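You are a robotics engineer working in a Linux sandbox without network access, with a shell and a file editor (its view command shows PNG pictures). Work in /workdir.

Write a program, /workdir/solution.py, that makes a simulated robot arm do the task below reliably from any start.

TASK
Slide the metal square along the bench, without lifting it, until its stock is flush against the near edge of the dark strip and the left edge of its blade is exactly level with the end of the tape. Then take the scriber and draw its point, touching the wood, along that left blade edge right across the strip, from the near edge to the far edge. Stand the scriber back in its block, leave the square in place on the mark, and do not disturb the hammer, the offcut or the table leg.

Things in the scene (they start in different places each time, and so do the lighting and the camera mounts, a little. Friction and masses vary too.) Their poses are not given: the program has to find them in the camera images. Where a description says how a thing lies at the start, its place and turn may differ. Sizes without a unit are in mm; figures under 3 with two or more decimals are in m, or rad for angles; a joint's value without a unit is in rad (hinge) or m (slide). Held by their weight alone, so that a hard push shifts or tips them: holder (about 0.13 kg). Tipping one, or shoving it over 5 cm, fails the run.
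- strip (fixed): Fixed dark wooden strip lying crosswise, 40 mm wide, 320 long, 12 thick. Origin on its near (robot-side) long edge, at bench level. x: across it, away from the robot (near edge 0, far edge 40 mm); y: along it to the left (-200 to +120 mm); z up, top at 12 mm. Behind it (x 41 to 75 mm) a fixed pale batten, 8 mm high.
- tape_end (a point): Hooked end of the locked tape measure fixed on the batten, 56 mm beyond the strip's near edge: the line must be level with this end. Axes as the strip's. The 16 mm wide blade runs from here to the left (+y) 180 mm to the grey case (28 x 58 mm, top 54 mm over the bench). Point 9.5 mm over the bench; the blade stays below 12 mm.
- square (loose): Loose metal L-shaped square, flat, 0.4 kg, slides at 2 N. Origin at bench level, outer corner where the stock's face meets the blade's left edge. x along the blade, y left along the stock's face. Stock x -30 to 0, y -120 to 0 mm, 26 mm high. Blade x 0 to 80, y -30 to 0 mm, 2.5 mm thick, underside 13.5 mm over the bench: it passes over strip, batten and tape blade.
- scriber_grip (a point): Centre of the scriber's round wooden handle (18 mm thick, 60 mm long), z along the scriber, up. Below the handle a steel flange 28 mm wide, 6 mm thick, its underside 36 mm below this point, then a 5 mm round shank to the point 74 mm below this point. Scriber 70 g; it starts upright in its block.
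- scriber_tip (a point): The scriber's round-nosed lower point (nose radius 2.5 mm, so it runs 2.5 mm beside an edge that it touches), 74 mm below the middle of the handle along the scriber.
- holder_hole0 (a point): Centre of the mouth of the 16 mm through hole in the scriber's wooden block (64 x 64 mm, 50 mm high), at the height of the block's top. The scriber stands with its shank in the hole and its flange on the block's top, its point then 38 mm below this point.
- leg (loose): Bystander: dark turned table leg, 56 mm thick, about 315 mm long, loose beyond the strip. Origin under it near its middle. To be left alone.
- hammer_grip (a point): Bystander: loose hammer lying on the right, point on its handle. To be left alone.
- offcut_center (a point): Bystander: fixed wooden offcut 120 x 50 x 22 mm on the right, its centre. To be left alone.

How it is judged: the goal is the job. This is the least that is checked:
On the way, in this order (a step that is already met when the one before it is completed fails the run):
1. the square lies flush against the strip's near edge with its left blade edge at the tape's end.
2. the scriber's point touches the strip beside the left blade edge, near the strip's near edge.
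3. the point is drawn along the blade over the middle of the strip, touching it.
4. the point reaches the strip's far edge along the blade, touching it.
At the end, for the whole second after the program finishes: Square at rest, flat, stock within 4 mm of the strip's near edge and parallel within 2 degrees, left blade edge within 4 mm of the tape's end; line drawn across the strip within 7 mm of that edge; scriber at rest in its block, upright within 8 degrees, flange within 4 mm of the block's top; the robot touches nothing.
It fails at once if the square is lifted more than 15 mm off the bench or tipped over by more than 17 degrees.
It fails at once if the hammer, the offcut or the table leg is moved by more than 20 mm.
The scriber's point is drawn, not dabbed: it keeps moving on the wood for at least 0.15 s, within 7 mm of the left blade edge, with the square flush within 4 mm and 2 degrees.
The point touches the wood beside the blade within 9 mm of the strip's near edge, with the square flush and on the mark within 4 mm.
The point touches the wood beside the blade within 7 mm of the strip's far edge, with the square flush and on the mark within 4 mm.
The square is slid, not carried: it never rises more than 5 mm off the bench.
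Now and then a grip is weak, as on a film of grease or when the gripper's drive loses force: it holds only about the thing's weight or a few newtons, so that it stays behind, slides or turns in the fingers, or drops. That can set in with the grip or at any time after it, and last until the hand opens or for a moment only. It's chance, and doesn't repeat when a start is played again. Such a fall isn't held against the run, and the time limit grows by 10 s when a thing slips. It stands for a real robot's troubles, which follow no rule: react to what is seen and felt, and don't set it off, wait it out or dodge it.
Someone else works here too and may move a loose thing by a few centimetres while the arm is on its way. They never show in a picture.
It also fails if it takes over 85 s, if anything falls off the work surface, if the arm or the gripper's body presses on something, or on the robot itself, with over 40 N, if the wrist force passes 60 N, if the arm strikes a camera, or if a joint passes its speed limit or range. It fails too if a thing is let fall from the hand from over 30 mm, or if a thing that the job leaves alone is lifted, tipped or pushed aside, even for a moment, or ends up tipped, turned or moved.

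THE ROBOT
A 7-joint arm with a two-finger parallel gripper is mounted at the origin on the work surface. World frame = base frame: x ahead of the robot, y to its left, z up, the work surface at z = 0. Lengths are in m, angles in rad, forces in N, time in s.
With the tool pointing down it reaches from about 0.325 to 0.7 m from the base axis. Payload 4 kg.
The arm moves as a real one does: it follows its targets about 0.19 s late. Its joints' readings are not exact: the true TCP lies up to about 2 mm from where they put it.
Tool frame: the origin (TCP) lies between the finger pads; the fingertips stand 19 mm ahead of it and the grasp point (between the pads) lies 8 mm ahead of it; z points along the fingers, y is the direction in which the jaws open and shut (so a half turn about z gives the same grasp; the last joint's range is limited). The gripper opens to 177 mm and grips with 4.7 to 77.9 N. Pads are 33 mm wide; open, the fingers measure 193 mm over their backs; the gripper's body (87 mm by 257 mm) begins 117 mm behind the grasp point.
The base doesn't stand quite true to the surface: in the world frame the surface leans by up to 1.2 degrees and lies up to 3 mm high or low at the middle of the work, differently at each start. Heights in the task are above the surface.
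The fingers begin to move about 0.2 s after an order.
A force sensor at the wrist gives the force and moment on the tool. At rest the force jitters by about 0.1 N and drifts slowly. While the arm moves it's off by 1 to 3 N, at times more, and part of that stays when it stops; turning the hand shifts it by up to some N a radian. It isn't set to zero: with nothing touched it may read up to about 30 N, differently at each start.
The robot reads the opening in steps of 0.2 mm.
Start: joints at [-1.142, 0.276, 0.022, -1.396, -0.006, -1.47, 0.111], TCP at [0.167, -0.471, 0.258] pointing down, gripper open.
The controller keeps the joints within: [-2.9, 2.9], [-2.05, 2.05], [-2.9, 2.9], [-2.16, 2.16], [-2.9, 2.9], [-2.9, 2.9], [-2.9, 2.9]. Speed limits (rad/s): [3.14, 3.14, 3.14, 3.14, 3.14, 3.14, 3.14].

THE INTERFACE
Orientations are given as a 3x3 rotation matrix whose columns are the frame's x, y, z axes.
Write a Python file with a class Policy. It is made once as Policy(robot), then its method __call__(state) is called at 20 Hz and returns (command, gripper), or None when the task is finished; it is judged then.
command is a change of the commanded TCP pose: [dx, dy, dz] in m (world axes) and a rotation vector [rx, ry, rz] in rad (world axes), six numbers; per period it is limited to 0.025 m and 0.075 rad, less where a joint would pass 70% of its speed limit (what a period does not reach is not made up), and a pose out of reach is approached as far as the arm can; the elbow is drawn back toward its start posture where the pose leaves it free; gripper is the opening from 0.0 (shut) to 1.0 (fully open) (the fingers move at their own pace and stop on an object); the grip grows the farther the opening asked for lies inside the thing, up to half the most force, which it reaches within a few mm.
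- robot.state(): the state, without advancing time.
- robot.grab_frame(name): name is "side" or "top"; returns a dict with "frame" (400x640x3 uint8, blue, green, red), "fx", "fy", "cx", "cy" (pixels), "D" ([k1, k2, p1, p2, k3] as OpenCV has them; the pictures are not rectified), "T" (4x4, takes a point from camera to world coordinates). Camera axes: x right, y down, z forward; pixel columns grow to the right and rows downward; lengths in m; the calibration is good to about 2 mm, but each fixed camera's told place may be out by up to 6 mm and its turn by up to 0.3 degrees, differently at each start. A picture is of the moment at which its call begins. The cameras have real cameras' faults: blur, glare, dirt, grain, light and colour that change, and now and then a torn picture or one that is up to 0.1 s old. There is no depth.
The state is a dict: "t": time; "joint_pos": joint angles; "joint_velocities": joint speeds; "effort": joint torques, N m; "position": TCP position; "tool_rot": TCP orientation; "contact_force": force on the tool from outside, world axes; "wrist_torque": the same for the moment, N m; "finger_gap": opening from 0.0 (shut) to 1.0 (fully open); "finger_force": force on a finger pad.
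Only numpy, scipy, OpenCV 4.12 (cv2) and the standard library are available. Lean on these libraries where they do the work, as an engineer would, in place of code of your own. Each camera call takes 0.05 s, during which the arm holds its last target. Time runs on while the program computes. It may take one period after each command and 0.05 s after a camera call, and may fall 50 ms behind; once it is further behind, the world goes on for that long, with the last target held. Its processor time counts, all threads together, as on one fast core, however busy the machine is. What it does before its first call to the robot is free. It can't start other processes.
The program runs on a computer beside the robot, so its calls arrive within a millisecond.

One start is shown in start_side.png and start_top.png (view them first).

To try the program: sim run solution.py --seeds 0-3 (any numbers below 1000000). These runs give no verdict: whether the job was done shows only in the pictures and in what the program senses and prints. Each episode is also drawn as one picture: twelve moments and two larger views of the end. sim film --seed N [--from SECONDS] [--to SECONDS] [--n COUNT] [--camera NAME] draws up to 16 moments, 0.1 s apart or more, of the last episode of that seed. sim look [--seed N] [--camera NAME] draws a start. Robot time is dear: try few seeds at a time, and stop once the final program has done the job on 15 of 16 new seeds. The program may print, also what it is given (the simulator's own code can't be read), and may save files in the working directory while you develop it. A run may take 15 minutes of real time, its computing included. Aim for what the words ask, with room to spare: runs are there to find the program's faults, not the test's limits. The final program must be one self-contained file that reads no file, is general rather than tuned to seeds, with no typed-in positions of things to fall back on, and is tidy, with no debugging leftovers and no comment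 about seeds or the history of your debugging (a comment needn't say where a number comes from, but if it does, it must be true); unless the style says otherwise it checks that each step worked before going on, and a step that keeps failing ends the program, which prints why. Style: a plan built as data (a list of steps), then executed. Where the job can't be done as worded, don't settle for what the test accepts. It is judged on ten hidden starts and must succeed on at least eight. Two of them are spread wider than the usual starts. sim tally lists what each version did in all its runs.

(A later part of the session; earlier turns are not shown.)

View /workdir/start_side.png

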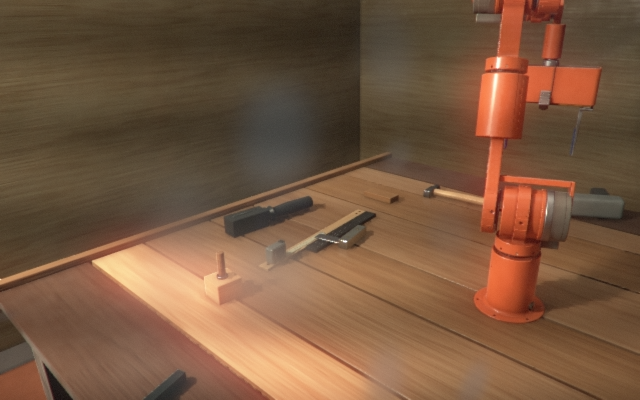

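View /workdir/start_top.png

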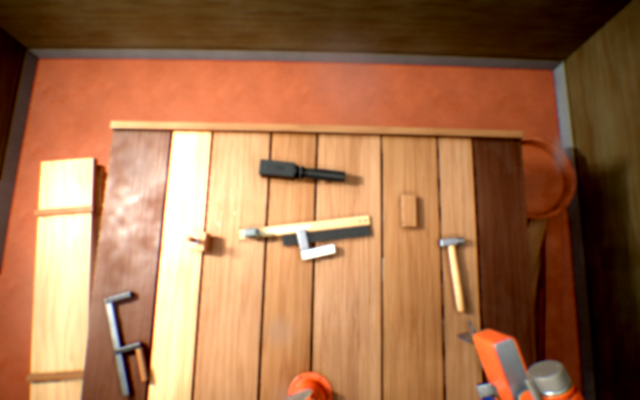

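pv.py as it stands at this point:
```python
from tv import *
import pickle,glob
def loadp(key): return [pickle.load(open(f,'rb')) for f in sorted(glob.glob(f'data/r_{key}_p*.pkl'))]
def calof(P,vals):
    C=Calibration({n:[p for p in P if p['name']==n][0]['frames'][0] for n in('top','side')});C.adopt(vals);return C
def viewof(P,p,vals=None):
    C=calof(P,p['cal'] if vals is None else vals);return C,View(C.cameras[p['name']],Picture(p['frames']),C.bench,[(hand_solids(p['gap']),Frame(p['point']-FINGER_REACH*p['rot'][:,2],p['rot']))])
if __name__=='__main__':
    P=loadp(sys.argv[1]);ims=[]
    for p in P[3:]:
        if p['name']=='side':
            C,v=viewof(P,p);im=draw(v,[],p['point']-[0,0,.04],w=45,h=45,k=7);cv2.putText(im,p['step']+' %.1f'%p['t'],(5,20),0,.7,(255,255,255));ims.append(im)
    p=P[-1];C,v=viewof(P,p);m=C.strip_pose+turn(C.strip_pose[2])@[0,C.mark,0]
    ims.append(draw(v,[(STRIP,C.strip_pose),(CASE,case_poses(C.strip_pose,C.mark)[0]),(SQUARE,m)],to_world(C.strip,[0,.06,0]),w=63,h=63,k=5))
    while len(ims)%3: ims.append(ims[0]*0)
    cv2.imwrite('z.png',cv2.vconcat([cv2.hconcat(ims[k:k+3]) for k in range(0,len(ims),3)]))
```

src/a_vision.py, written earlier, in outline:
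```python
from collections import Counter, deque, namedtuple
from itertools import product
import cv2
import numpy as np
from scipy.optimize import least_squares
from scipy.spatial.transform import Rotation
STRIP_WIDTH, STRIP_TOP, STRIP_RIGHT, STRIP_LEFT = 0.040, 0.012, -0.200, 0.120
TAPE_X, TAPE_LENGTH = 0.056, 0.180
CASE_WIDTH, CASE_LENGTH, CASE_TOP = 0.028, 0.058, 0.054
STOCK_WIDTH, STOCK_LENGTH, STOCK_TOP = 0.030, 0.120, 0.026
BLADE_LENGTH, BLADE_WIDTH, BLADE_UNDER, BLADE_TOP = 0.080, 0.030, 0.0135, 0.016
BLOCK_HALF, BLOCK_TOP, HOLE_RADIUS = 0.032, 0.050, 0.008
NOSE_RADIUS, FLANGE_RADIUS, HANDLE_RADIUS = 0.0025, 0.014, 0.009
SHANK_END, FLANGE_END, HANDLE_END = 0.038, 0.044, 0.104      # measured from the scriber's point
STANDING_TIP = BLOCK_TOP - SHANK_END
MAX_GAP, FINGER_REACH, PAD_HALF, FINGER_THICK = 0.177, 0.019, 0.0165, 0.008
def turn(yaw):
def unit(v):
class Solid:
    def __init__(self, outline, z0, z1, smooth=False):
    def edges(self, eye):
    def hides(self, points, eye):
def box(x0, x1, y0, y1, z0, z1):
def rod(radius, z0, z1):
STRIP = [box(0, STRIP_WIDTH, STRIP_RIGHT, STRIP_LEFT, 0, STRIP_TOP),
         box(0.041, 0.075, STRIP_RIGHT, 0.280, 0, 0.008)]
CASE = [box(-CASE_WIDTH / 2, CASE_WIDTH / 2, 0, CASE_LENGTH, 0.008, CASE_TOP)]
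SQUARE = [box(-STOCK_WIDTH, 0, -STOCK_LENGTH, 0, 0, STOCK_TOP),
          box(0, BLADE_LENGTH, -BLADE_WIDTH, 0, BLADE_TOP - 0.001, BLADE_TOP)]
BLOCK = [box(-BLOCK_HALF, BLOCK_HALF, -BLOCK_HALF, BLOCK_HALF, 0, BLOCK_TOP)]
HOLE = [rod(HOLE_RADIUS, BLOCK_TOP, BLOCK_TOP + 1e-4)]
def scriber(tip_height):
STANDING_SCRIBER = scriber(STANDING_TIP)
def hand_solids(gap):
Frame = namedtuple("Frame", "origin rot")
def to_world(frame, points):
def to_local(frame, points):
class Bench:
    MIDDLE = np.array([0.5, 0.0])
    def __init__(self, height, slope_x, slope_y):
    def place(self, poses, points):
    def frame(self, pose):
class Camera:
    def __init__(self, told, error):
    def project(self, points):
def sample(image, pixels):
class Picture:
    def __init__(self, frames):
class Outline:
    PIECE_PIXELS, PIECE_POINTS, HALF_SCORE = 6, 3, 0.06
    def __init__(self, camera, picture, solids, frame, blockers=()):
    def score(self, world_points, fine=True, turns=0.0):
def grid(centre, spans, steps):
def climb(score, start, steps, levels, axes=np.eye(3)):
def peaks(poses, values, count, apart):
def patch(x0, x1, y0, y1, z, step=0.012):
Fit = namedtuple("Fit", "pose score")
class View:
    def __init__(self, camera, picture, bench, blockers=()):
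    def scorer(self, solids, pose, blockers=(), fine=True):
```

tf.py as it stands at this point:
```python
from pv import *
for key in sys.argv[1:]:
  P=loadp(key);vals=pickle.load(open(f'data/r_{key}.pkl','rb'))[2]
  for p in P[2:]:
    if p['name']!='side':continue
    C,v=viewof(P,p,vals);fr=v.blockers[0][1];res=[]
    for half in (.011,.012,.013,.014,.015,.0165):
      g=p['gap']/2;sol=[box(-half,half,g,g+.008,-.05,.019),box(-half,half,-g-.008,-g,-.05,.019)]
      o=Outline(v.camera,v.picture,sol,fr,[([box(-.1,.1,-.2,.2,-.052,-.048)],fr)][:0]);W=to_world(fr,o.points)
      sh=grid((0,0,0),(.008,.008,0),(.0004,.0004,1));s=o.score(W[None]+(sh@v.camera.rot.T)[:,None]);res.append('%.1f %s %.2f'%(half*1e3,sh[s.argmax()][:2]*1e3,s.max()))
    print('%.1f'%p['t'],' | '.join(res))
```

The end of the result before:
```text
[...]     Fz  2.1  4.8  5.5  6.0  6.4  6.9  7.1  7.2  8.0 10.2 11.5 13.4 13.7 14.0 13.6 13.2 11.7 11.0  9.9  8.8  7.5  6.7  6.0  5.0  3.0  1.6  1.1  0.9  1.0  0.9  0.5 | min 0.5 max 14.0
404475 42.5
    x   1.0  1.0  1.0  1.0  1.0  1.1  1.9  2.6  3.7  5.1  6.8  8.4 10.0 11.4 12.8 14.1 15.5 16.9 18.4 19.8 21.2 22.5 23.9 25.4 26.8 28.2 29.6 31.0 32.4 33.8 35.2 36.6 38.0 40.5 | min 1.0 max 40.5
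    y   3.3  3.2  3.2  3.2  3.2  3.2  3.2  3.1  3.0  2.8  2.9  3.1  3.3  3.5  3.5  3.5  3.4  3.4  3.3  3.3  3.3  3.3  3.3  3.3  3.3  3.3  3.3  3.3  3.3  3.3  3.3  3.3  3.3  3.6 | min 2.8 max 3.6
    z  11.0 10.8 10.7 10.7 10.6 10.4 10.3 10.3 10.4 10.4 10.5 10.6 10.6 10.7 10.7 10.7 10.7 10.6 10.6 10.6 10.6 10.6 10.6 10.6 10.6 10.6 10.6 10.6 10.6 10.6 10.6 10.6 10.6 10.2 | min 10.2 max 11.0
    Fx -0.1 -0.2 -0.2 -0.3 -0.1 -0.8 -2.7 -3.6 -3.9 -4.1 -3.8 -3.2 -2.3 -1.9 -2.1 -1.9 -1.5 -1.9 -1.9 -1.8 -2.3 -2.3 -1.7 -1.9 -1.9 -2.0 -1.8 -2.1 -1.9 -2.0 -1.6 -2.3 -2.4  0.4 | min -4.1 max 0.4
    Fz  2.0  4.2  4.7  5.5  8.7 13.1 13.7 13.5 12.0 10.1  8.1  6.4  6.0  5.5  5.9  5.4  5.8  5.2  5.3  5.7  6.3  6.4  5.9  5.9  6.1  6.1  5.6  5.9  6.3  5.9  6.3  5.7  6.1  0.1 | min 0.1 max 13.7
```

```bash
cd /workdir; cat > tf.py <<'E'
from pv import *
import a_vision; a_vision.note=lambda *a:None
def fix(p,L):
    i=np.searchsorted(L[:,0],p['t']-1e-6);j=min(i+1,len(L)-1);w=min(1,.1/max(L[j,0]-L[i,0],.05)*1.5);p['point']=L[i,1:4]*(1-w)+w*L[j,1:4];return np.linalg.norm(L[j,1:4]-L[i,1:4])
for key in sys.argv[1:]:
  P=loadp(key);L,N,vals=pickle.load(open(f'data/r_{key}.pkl','rb'));print(key,[n for n in N if 'edge' in n and 'far' not in n])
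  for p in P[3:12]:
    if p['name']!='side':continue
    mv=fix(p,L);C,v=viewof(P,p,vals);fr=v.blockers[0][1];res=[]
    for half,th in ((.0135,.008),(.015,.007)):
      g=p['gap']/2;sol=[box(-half,half,g,g+th,-.05,.019),box(-half,half,-g-th,-g,-.05,.019)]
      o=Outline(v.camera,v.picture,sol,fr);k=np.repeat(o.points.reshape(-1,3,3)[:,:,2].max(1)>-.049,1);o.points=o.points.reshape(-1,3,3)[k].reshape(-1,3);o.across=o.across[k];o.weight=o.weight[k]
      W=to_world(fr,o.points)
      sh=grid((0,0,0),(.009,.009,0),(.0003,.0003,1));s=o.score(W[None]+(sh@v.camera.rot.T)[:,None]);res.append('%s %.2f'%(sh[s.argmax()][:2]*1e3,s.max()))
    h=''
    if p['gap']<.02 and p['gap']>.01: h=np.array(find_hold(v,Frame(p['point'],p['rot']),Hold(0,.01,0)).pose)*[1e3,1e3,57.3]
    print('  %.1f'%p['t'],p['step'][9:25].ljust(16),'mv %.1f gap %.0f'%(mv*1e3,p['gap']*1e3),' | '.join(res),h)
E
python3 tf.py 433794 005649 969167 383143 494461 900512
```

```text
433794 [' 40.2 edge -2.18', ' 62.0 edge -0.83', ' 83.2 edge -1.56']
  28.0 check the square mv 5.2 gap 60 [ 0.  -3.3] 0.63 | [-0.3 -2.7] 0.65 
  28.0 take the scriber mv 5.2 gap 60 [ 0.3 -4.5] 0.64 | [-0.6 -4.5] 0.66 
  30.6 take the scriber mv 4.8 gap 60 [-0.6 -0.3] 0.61 | [-2.1 -1.2] 0.61 
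  34.0 take the scriber mv 4.2 gap 17 [-0.9  0.6] 0.55 | [-4.5 -3.6] 0.56 [1.  9.8 0.7]
  36.2 scribe the line  mv 3.2 gap 17 [-3.3  0.3] 0.57 | [-1.8  7.2] 0.59 [-1.   8.5  2.3]
  46.9 put the scriber  mv 3.4 gap 17 [-2.7  0.9] 0.54 | [-5.1 -2.4] 0.56 [ 1.2 10.   0.7]
  52.3 take the scriber mv 1.0 gap 60 [-0.3 -0.3] 0.63 | [-0.6 -0.3] 0.62 
  55.9 take the scriber mv 2.0 gap 17 [-2.4 -3.6] 0.47 | [-4.8 -9. ] 0.49 [2.  9.8 1.6]
  58.1 scribe the line  mv 3.4 gap 17 [ 0. -3.] 0.59 | [ 0.6 -1.8] 0.62 [-0.8  9.3  1.4]
005649 [' 60.8 edge 0.86', ' 81.8 edge -0.31']
  30.2 check the square mv 5.2 gap 60 [-0.3 -2.7] 0.79 | [-0.9 -2.4] 0.79 
  30.2 take the scriber mv 5.2 gap 60 [-0.6 -4.5] 0.79 | [-1.5 -4.5] 0.80 
  32.9 take the scriber mv 6.9 gap 60 [-0.3 -0.6] 0.69 | [-1.2 -1.2] 0.66 
  36.4 take the scriber mv 3.6 gap 17 [ 0.9 -2.4] 0.55 | [-1.8 -0.9] 0.52 [-4.5  5.5  2.4]
  37.0 put the scriber  mv 3.6 gap 17 [ 0.9 -1.5] 0.53 | [-1.2 -1.5] 0.51 [-3.5  2.8 -0.6]
  42.4 take the scriber mv 5.0 gap 60 [ 0.3 -1.8] 0.68 | [-0.6 -1.8] 0.65 
  45.9 take the scriber mv 1.9 gap 17 [1.5 2.4] 0.56 | [0.9 2.1] 0.53 [-2.   5.   4.9]
  46.5 put the scriber  mv 3.8 gap 17 [ 0.3 -3.9] 0.54 | [-0.9 -4.5] 0.53 [-1.5  5.5  2. ]
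  51.6 take the scriber mv 4.6 gap 60 [ 0.3 -1.5] 0.71 | [-0.6 -1.8] 0.68 
969167 [' 37.8 edge 1.67', ' 59.1 edge 2.07', ' 80.3 edge 2.81']
  26.4 check the square mv 5.1 gap 60 [-0.6 -0.3] 0.77 | [-1.2 -0.6] 0.78 
  26.4 take the scriber mv 5.1 gap 60 [-0.3 -3. ] 0.78 | [-1.2 -3.3] 0.79 
  28.8 take the scriber mv 5.5 gap 60 [0. 0.] 0.79 | [-0.6 -0.3] 0.78 
  32.3 take the scriber mv 3.5 gap 17 [-0.6 -2.4] 0.67 | [-1.5 -3. ] 0.70 [1.2 8.  0.7]
  34.4 scribe the line  mv 3.9 gap 17 [-0.3 -1.5] 0.77 | [-0.9 -1.2] 0.78 [ 2.5 10.2 -0.9]
  44.7 put the scriber  mv 4.0 gap 17 [-0.3 -2.7] 0.67 | [-1.2 -3.3] 0.68 [0.5 8.8 2. ]
  50.0 take the scriber mv 1.2 gap 60 [ 0.9 -0.3] 0.81 | [ 0.3 -0.6] 0.80 
  53.5 take the scriber mv 1.9 gap 17 [-1.2 -4.2] 0.67 | [-1.2 -2.7] 0.69 [1.  8.8 1.1]
  55.6 scribe the line  mv 3.6 gap 17 [-0.9 -2.1] 0.77 | [-1.2 -1.2] 0.78 [ 1.8 10.   2.7]
383143 [' 46.9 edge 0.11', ' 67.9 edge -3.16', ' 88.1 edge -1.09']
  26.3 check the square mv 5.2 gap 60 [-0.9 -2.4] 0.80 | [-1.2 -2.4] 0.81 
  26.3 take the scriber mv 5.2 gap 60 [-0.9 -4.8] 0.80 | [-1.5 -4.2] 0.81 
  28.4 take the scriber mv 4.9 gap 60 [ 0.  -2.4] 0.81 | [-0.6 -2.4] 0.79 
  32.0 take the scriber mv 1.8 gap 17 [ 0.6 -1.5] 0.70 | [-2.7 -2.1] 0.70 [-6.5  4.8  1.4]
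  32.6 put the scriber  mv 2.4 gap 17 [ 0.3 -2.7] 0.69 | [-3.  -4.5] 0.69 [-5.   5.8 -1. ]
  37.7 take the scriber mv 1.9 gap 60 [ 0.  -1.8] 0.81 | [-0.6 -2.1] 0.79 
  41.3 take the scriber mv 1.8 gap 17 [ 0.  -3.3] 0.69 | [-2.7 -2.1] 0.66 [-1.   5.2 -0.1]
  43.1 scribe the line  mv 2.2 gap 17 [-1.2 -3. ] 0.75 | [-2.1 -3. ] 0.76 [0.5 6.5 3.2]
  53.3 put the scriber  mv 4.3 gap 17 [ 0.  -3.3] 0.68 | [-2.7 -1.8] 0.66 [-1.2  5.2  0.3]
494461 [' 36.1 edge 0.86', ' 56.4 edge 1.94', ' 76.4 edge 2.63']
  25.1 check the square mv 5.3 gap 60 [ 1.8 -1.2] 0.78 | [ 1.2 -1.2] 0.79 
  25.1 take the scriber mv 5.3 gap 60 [ 2.1 -5.1] 0.77 | [ 1.2 -5.1] 0.78 
  27.3 take the scriber mv 3.5 gap 60 [ 2.7 -2.4] 0.73 | [ 2.1 -3. ] 0.72 
  30.8 take the scriber mv 1.9 gap 17 [ 3.6 -3. ] 0.62 | [ 3.6 -2.7] 0.63 [-4.8  6.   1.3]
  32.6 scribe the line  mv 3.5 gap 17 [ 1.5 -3.9] 0.75 | [ 1.2 -3.6] 0.78 [ 0.   6.8 -0.7]
  42.2 put the scriber  mv 3.6 gap 17 [ 2.7 -3.9] 0.63 | [ 3.  -3.3] 0.64 [-4.   6.5  1.7]
  47.6 take the scriber mv 1.1 gap 60 [ 3.3 -2.7] 0.74 | [ 2.7 -3. ] 0.73 
  51.2 take the scriber mv 1.9 gap 17 [ 3.6 -3.3] 0.63 | [ 3.9 -2.1] 0.65 [-3.3  6.2  0.9]
  53.0 scribe the line  mv 4.3 gap 17 [ 1.8 -3.9] 0.76 | [ 1.2 -3.6] 0.78 [0.2 6.5 0.4]
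900512 [' 37.1 edge -1.50', ' 57.9 edge -1.27', ' 78.4 edge -0.80']
  25.9 check the square mv 5.1 gap 60 [ 0.6 -1.2] 0.79 | [-0.3 -1.5] 0.80 
  25.9 take the scriber mv 5.1 gap 60 [ 0.6 -3.6] 0.79 | [ 0.  -3.6] 0.79 
  28.0 take the scriber mv 3.8 gap 60 [ 1.5 -0.6] 0.80 | [ 0.9 -0.6] 0.79 
  31.4 take the scriber mv 3.8 gap 17 [-1.8 -3. ] 0.68 | [-3.  -3.3] 0.71 [-3.5  7.   0.7]
  33.2 scribe the line  mv 2.9 gap 17 [ 2.1 -2.7] 0.73 | [ 1.2 -2.7] 0.74 [-1.5 10.2 -4.9]
  43.4 put the scriber  mv 3.4 gap 17 [-1.8 -1.8] 0.69 | [-0.3 -2.1] 0.70 [-3.3  7.2  0. ]
  48.7 take the scriber mv 1.4 gap 60 [ 0.3 -0.9] 0.79 | [ 0.9 -0.6] 0.78 
  52.2 take the scriber mv 2.2 gap 17 [1.5 2.7] 0.68 | [-3.  -4.5] 0.70 [-3.8  7.   1.6]
  54.0 scribe the line  mv 3.0 gap 17 [ 1.8 -4.5] 0.72 | [ 0.6 -4.5] 0.72 [-1.5 10.  -4.4]
```

```bash
cd /workdir; cat > sl.py <<'E'
import pickle,sys,numpy as np
np.set_printoptions(precision=2,suppress=True,linewidth=200)
for k in sys.argv[1:]:
    L,N,c=pickle.load(open(f'data/r_{k}.pkl','rb'))
    m=(np.abs(L[:,11]-.008)<1e-4)&(np.roll(np.abs(L[:,11]-.008)<1e-4,8))&((np.abs(L[:,12]-38.95)>1.5)|(np.abs(L[:,10]-.01723)>.0003))
    print(k,[(round(float(a[0]),2),round(float(a[10])*1e3,1),round(float(a[12]),1)) for a in L[m]][:60])
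E
python3 sl.py 433794 005649 969167 383143 494461 900512; python3 - <<'E'
import pickle,numpy as np
np.set_printoptions(precision=1,suppress=True,linewidth=200)
L,N,c=pickle.load(open('/workdir/data/r_969167.pkl','rb'))
for a in L[(L[:,0]>28)&(L[:,0]<41)][::3]: print('%.2f'%a[0],a[1:4]*1e3,(a[4:7]-a[1:4])*1e3,a[7:10],a[13:19]*1e3)
E
sim tally
```

```text
433794 []
005649 [(36.57, 17.4, 21.8), (36.62, 17.4, 20.8), (36.67, 17.4, 20.7), (36.72, 17.4, 20.7), (36.77, 17.4, 20.7), (36.82, 17.4, 20.7), (36.87, 17.4, 20.7), (36.92, 17.4, 20.7), (36.97, 17.4, 20.7), (37.27, 17.4, 20.7), (37.32, 17.4, 20.7), (37.37, 17.4, 20.7), (37.42, 17.4, 20.7), (37.47, 17.4, 20.7), (37.52, 17.4, 20.7), (37.57, 17.4, 20.7), (37.62, 17.4, 20.7), (37.67, 17.4, 20.7), (37.72, 17.4, 20.7), (37.77, 17.4, 20.7), (37.82, 17.4, 20.7), (37.87, 17.4, 20.7), (37.92, 17.4, 20.7), (37.97, 17.4, 20.7), (38.02, 17.4, 20.7), (38.07, 17.4, 20.7), (38.12, 17.4, 20.7), (38.17, 17.4, 20.7), (38.22, 17.4, 20.7), (38.27, 17.4, 20.7), (38.32, 17.4, 20.7), (38.37, 17.4, 20.7), (38.42, 17.4, 20.7), (38.47, 17.4, 20.7), (38.52, 17.4, 20.7), (38.57, 17.4, 20.7), (38.62, 17.4, 20.7), (38.67, 17.4, 20.7), (38.72, 17.4, 20.7), (38.77, 17.4, 20.7), (38.82, 17.4, 20.7), (38.87, 17.4, 20.7), (38.92, 17.4, 20.7), (38.97, 17.4, 20.7), (39.02, 17.4, 20.7), (39.07, 17.4, 20.7), (39.12, 17.4, 20.7), (39.17, 17.4, 20.7), (39.22, 17.4, 20.7), (39.27, 17.4, 20.7), (39.32, 17.4, 20.7), (39.37, 17.4, 20.7), (39.42, 17.4, 20.7), (39.47, 17.4, 20.7), (39.52, 17.4, 20.7), (39.57, 17.4, 20.7), (39.62, 17.4, 20.7), (39.67, 17.4, 20.7), (39.72, 17.4, 20.7), (39.77, 17.4, 20.7)]
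969167 []
383143 [(61.2, 17.5, 10.9), (61.25, 17.7, 7.8), (61.3, 17.7, 7.5), (61.35, 17.7, 7.4), (61.4, 17.7, 7.4)]
494461 []
900512 []
28.04 [465.8 159.1 141.4] [-22.   95.6  -3.4] [-0.7  0.4 -0.9] [ 2.8  1.7 -3.6  3.3  5.6  4.8]
28.19 [452.2 219.9 140.9] [-21.3  96.5  -3.7] [ 0.5  0.5 -0.9] [ 2.8  1.7 -3.6  3.3  5.6  4.8]
28.34 [439.5 281.2 140.4] [-19.8  88.3  -3.9] [ 0.2 -0.3  2.7] [ 2.8  1.7 -3.6  3.3  5.6  4.8]
28.49 [427.3 340.4 139.7] [-13.2  56.2  -3.6] [-0.4  1.  -0. ] [ 2.8  1.7 -3.6  3.3  5.6  4.8]
28.64 [416.8 380.6 139. ] [-3.4 19.2 -2.9] [-0.2  1.8 -1.3] [ 2.8  1.7 -3.6  3.3  5.6  4.8]
28.79 [412.6 397.  137.9] [ 0.8  2.8 -1.8] [0.3 0.4 0.7] [ 2.8  1.9 -3.6  3.2  5.7  4.8]
29.26 [417.  398.4 135. ] [-3.8  1.8  1.1] [ 0.6 -0.5 -0.1] [ 2.7  1.9 -3.6  3.2  5.7  5. ]
29.41 [413.7 400.5 134.8] [-0.4 -0.3 -4.7] [ 0.1 -0.1  0.4] [ 2.7  1.9 -3.6  3.3  5.8  5.1]
29.56 [410.4 404.  133.9] [  3.3  -4.  -26.2] [-0.4  0.3  0.7] [ 2.7  1.9 -3.6  3.3  5.8  5.1]
29.71 [412.5 402.6 120.1] [  1.5  -2.8 -34.8] [-1.3  0.1 -0.4] [ 2.7  1.9 -3.6  3.3  5.8  5.1]
29.86 [415.6 398.6  98.9] [ -1.2   1.  -35.9] [ 0.5 -0.   0.2] [ 2.7  1.9 -3.6  3.3  5.8  5.1]
30.01 [414.5 400.2  76.9] [ -0.1  -0.7 -20.8] [ 0.4  0.1 -1.1] [ 2.7  1.9 -3.6  3.3  5.8  5.1]
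30.16 [414.8 399.3  62.2] [-0.4  0.2 -6.1] [-0.1  0.2 -1. ] [ 2.7  1.9 -3.7  3.3  5.8  5.1]
30.31 [414.5 399.6  56.4] [-0.1 -0.2 -0.3] [ 0.1 -0.1 -0.7] [ 2.7  1.9 -3.8  3.3  5.8  5.2]
30.46 [414.1 399.5  55.2] [0.4 0.  0.9] [-0.3 -0.1  0.1] [ 2.7  1.9 -3.8  3.3  5.8  5.2]
30.61 [413.7 399.   55.2] [0.7 0.5 0.9] [-0.3 -0.2 -0.1] [ 2.7  1.9 -3.7  3.3  5.8  5.1]
30.76 [414.3 399.5  55.9] [ 0.2 -0.   0.2] [0.1 0.1 0.3] [ 2.7  2.  -3.7  3.3  5.8  5.1]
30.91 [414.4 399.6  56.1] [ 0.1 -0.1  0. ] [-0.1 -0.1  0. ] [ 2.7  1.9 -3.7  3.3  5.7  5.1]
31.06 [414.2 399.2  56. ] [0.3 0.2 0.1] [-0.1 -0.1  0.3] [ 2.7  2.  -3.7  3.3  5.7  5.1]
31.21 [414.2 399.2  56. ] [0.3 0.2 0.1] [ 0.  -0.   0.1] [ 2.7  2.  -3.7  3.4  5.7  5.1]
31.36 [414.2 399.3  56. ] [0.3 0.2 0.1] [-0.  -0.1  0. ] [ 2.7  2.  -3.7  3.4  5.7  5.1]
31.51 [414.2 399.4  56.1] [ 0.1  0.2 13.4] [-0.1 -0.1 -1. ] [ 2.7  2.  -3.7  3.4  5.7  5.1]
31.66 [414.1 399.9  60.1] [-0.2 -0.1 31.7] [ 0.6 -0.5 -1.4] [ 2.7  2.  -3.7  3.4  5.7  5.1]
31.81 [414.1 400.1  78.9] [-0.5 -0.  35.3] [ 0.6 -1.2 -0.8] [ 2.7  2.  -3.7  3.4  5.7  5.1]
31.96 [414.1 400.5 100.9] [-0.9 -0.3 33.2] [-0.7 -0.  -1.4] [ 2.7  2.  -3.7  3.4  5.7  5.1]
32.11 [414.3 400.7 121.9] [-1.1 -0.4 14.1] [0.2 0.4 0.9] [ 2.7  2.  -3.7  3.4  5.7  5.1]
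32.26 [413.3 400.8 132.5] [-0.1 -0.6  3.6] [0.1 0.2 0.3] [ 2.7  1.9 -3.5  3.4  5.7  5.1]
32.56 [413.  400.  137.9] [  4.5 -12.6  -1.6] [ 0.1  0.6 -0.5] [ 2.7  1.9 -3.5  3.4  5.7  5.1]
32.71 [413.9 396.8 138.1] [ 16.6 -47.7  -1.2] [-0.4  1.3 -0.1] [ 2.7  1.9 -3.5  3.4  5.7  5.1]
32.86 [423.1 370.4 137.7] [ 26.9 -79.6   0. ] [0.6 1.4 0.7] [ 2.7  1.9 -3.5  3.4  5.7  5.1]
33.01 [440.6 322.8 138.7] [ 29.5 -91.7  -0.1] [-1.   1.4  0.5] [ 2.7  1.9 -3.5  3.4  5.7  5.1]
33.16 [460.9 265.6 139.8] [ 29.3 -94.2  -0.3] [ 1.5 -0.2 -0.9] [ 2.7  1.9 -3.5  3.4  5.7  5.1]
33.31 [481.6 205.5 140.7] [ 28.6 -93.8  -0.3] [-0.3  0.3 -0.1] [ 2.7  1.9 -3.5  3.4  5.7  5.1]
33.46 [500.7 144.9 141.4] [ 29.6 -93.   -0.1] [-0.6 -0.1 -1.2] [ 2.7  1.9 -3.5  3.4  5.7  5.1]
33.61 [519.5  85.2 143.3] [ 30.9 -93.   -1.1] [ 0.  -0.1 -2.5] [ 2.7  1.9 -3.5  3.4  5.7  5.1]
33.76 [539.5  26.  144.5] [ 30.5 -92.1  -1.4] [ 1.3 -1.3  1.9] [ 2.7  1.9 -3.5  3.4  5.7  5.1]
33.91 [559.4 -32.9 145.5] [ 23.6 -71.7  -1.9] [-0.1 -2.5 -0.1] [ 2.7  1.9 -3.5  3.4  5.7  5.1]
34.06 [575.4 -83.3 146.4] [ 11.9 -34.4  -2.6] [-0.7 -1.3 -1.9] [ 2.7  1.9 -3.5  3.4  5.7  5.1]
34.21 [ 583.2 -109.3  146.5] [ 4.1 -8.3 -2.6] [ 1.  -1.5  0.7] [ 2.8  1.9 -3.6  3.4  5.7  5. ]
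34.36 [ 587.1 -116.3  144.8] [ 0.3 -1.4 -2.5] [0.1 0.1 0. ] [ 2.8  1.8 -3.6  3.4  5.8  5. ]
34.73 [ 588.7 -119.1  142.7] [ -1.1   1.3 -16.8] [ 0.2 -0.2  1. ] [ 2.8  1.8 -3.6  3.4  5.8  5. ]
34.88 [ 588.7 -118.4  134.5] [ -0.8   0.4 -26.6] [-0.  -0.3  0.1] [ 2.8  1.8 -3.6  3.4  5.8  5. ]
35.03 [ 588.4 -117.5  117.7] [ -0.2  -0.7 -27.8] [-0.7  0.8 -0.2] [ 2.8  1.8 -3.6  3.4  5.8  5. ]
35.18 [ 588.3 -117.7   99.7] [  0.1  -0.7 -27.8] [-0.4  0.5 -1.2] [ 2.8  1.8 -3.6  3.4  5.8  5. ]
35.33 [ 588.4 -118.    81.8] [  0.1  -0.4 -14. ] [ 0.2 -0.5 -0.7] [ 2.8  1.8 -3.6  3.4  5.8  5. ]
35.48 [ 588.4 -118.2   71. ] [ 0.1 -0.2 -4.5] [ 0.5  0.6 -0. ] [ 2.8  1.8 -3.7  3.4  5.8  4.9]
35.63 [ 588.7 -118.5   66.5] [-0.1  0.1 -3.6] [ 0.1 -0.4 -0.3] [ 2.8  1.8 -3.8  3.4  5.8  4.9]
35.78 [ 588.7 -118.4   64.5] [-0.  -0.1 -5.4] [-0.1 -0.   0.6] [ 2.8  1.8 -3.8  3.4  5.8  4.9]
35.93 [ 588.6 -118.4   60.9] [ 0.  -0.1 -4.1] [-0.2 -0.   0.1] [ 2.8  1.8 -3.8  3.4  5.8  4.9]
36.08 [ 588.5 -118.4   57.2] [ 0.2 -0.1 -0.4] [-0.1 -0.1  0. ] [ 2.8  1.8 -3.8  3.4  5.8  4.9]
36.23 [ 588.7 -118.5   56.5] [-0.1 -0.   0.3] [ 0.1 -0.1  0.2] [ 2.8  1.8 -3.8  3.4  5.8  4.9]
36.38 [ 588.7 -118.5   56.2] [ 0.8 -0.1  0.6] [-0.2  0.1 -0.1] [ 2.8  1.8 -3.8  3.4  5.8  4.9]
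36.53 [ 588.9 -118.5   56.1] [ 1.8 -0.3  0.8] [0.  0.1 0.2] [ 2.8  1.8 -3.8  3.4  5.8  4.9]
36.68 [ 588.7 -118.5   56.1] [ 3.1 -0.4  0.7] [ 0.   0.1 -0.4] [ 2.8  1.8 -3.7  3.4  5.8  4.9]
36.83 [ 590.7 -118.8   57.1] [ 2.4 -0.3 -0.2] [0.1 0.2 0.1] [ 2.9  1.8 -3.7  3.4  5.7  4.9]
36.98 [ 593.6 -119.1   56.8] [ 0.6 -0.2  0.1] [-0.   0.2 -0.1] [ 2.9  1.8 -3.7  3.4  5.7  4.9]
37.13 [ 593.8 -119.2   56.8] [ 1.7 -0.3  0.2] [-0.   0.1  0.1] [ 2.9  1.8 -3.7  3.4  5.7  4.9]
37.28 [ 594.9 -119.3   56.9] [ 1.7 -0.2  0. ] [-0.1 -0.2 -0. ] [ 2.9  1.8 -3.7  3.4  5.7  4.9]
37.43 [ 596.2 -119.5   56.9] [ 1.5 -0.3  0.1] [ 0.1 -0.3 -0.1] [ 2.9  1.8 -3.7  3.4  5.7  4.9]
37.58 [ 597.1 -119.6   56.9] [ 1.9 -0.3  0.1] [-0.5 -0.2  0. ] [ 2.9  1.8 -3.7  3.4  5.7  4.9]
37.73 [ 597.2 -119.7   56.9] [ 2.9 -0.4  0.1] [-1.   0.2  0.4] [ 2.9  1.8 -3.7  3.4  5.7  4.9]
37.88 [ 597.9 -119.8   56.6] [-4.   0.6  0.3] [-1.9 -0.1 -0.8] [ 2.8  1.8 -3.7  3.4  5.5  4.9]
38.03 [ 596.  -119.5   55.5] [-2.5  0.4  7.5] [ 0.3 -0.4 -0.6] [ 2.8  1.8 -3.7  3.4  5.5  4.9]
38.18 [ 593.3 -119.3   59.2] [ 0.1  0.2 12.7] [ 0.2 -0.1  0.2] [ 2.8  1.8 -3.7  3.4  5.5  4.9]
38.33 [ 591.7 -118.9   67. ] [  6.4 -10.7   5.1] [0.3 0.2 0.1] [ 2.8  1.8 -3.6  3.3  5.4  4.9]
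38.48 [ 597.2 -121.3   74.3] [  1.9 -10.6  -2.2] [0.2 1.8 2.1] [ 2.8  1.8 -3.6  3.3  5.4  4.9]
38.63 [ 599.5 -131.9   74.5] [-0.4  0.  -2.4] [-0.5 -1.5  0.8] [ 2.8  1.7 -3.7  3.4  5.7  4.9]
38.78 [ 598.7 -133.3   71.8] [0.4 1.4 0.3] [ 0.1 -0.4 -0.2] [ 2.8  1.7 -3.7  3.4  5.8  4.9]
38.93 [ 599.  -132.6   72. ] [0.1 0.7 0.2] [-0.  -0.2  0.3] [ 2.8  1.8 -3.7  3.4  5.8  5. ]
39.08 [ 599.2 -132.1   72.3] [-0.   0.2 -1.4] [ 0.1 -0.2 -0.1] [ 2.8  1.8 -3.7  3.4  5.8  5. ]
39.23 [ 599.2 -131.8   71.9] [-0.1 -0.1 -2.1] [ 0.2 -0.   0. ] [ 2.8  1.8 -3.7  3.4  5.9  5. ]
39.38 [ 599.9 -131.5   71.1] [-0.8 -0.4 -2.6] [ 0.  -0.3 -0.2] [ 2.8  1.8 -3.7  3.4  5.9  5. ]
39.53 [ 599.8 -131.2   69.2] [-0.7 -0.7 -1.9] [ 0.   0.5 -0.6] [ 2.8  1.7 -3.7  3.4  5.9  5. ]
39.68 [ 599.  -131.7   67.7] [ 0.2 -0.3 -1.6] [-0.   0.2  0.3] [ 2.8  1.7 -3.7  3.4  5.9  4.9]
39.83 [ 599.2 -132.    66.7] [-0.   0.1 -1.7] [0.2 0.2 0. ] [ 2.8  1.7 -3.8  3.4  5.9  4.9]
39.98 [ 599.2 -131.9   65.4] [ 0.  -0.1 -1.7] [-0.3  0.3 -0.1] [ 2.7  1.7 -3.8  3.4  5.9  4.9]
40.13 [ 599.2 -132.    64.2] [ 0.1 -0.  -1.6] [-0.3 -0.  -0.1] [ 2.8  1.7 -3.8  3.4  5.9  4.9]
40.28 [ 599.2 -132.    63.3] [ 0.   0.  -0.6] [-0.3  0.1  2.3] [ 2.8  1.7 -3.8  3.4  5.9  4.9]
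40.43 [ 599.2 -132.    63.2] [ 0.   0.1 -0.6] [-0.3  0.5  4.5] [ 2.8  1.7 -3.8  3.4  5.9  4.9]
40.58 [ 599.2 -132.    63.1] [ 1.4 -0.1 -0.6] [-0.4  0.4  5.6] [ 2.8  1.7 -3.8  3.4  5.9  4.9]
40.73 [ 599.2 -132.    62.9] [ 3.5 -0.3 -0.2] [-0.5  0.9 10.9] [ 2.8  1.7 -3.8  3.4  5.9  4.9]
40.88 [ 600.2 -132.2   62.8] [ 4.5 -0.5  0.6] [-3.1  1.6 12.5] [ 2.8  1.7 -3.8  3.4  5.9  4.9]
version 1, grab.py: 2 runs, on seeds 0-1; peak wrist force 0 N, highest fall 0 mm, largest shift of a thing to be left alone 0 mm
version 2, grab.py: 14 runs, on seeds 2-15; peak wrist force 1 N, highest fall 0 mm, largest shift of a thing to be left alone 0 mm
version 3, exp1.py: 1 runs, on seeds 12; peak wrist force 60 N, highest fall 0 mm, largest shift of a thing to be left alone 0 mm
version 4, exp1.py: 1 runs, on seeds 12; peak wrist force 18 N, highest fall 0 mm, largest shift of a thing to be left alone 0 mm
version 5, dev.py: 1 runs, on seeds 3; peak wrist force 17 N, highest fall 0 mm, largest shift of a thing to be left alone 0 mm
version 6, dev.py: 2 runs, on seeds 8-9; peak wrist force 18 N, highest fall 0 mm, largest shift of a thing to be left alone 0 mm
version 7, dev.py: 2 runs, on seeds 10-11; peak wrist force 17 N, highest fall 0 mm, largest shift of a thing to be left alone 0 mm
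version 8, dev.py: 4 runs, on seeds 12-15; peak wrist force 22 N, highest fall 0 mm, largest shift of a thing to be left alone 0 mm
The program as it stands hasn't run.
```

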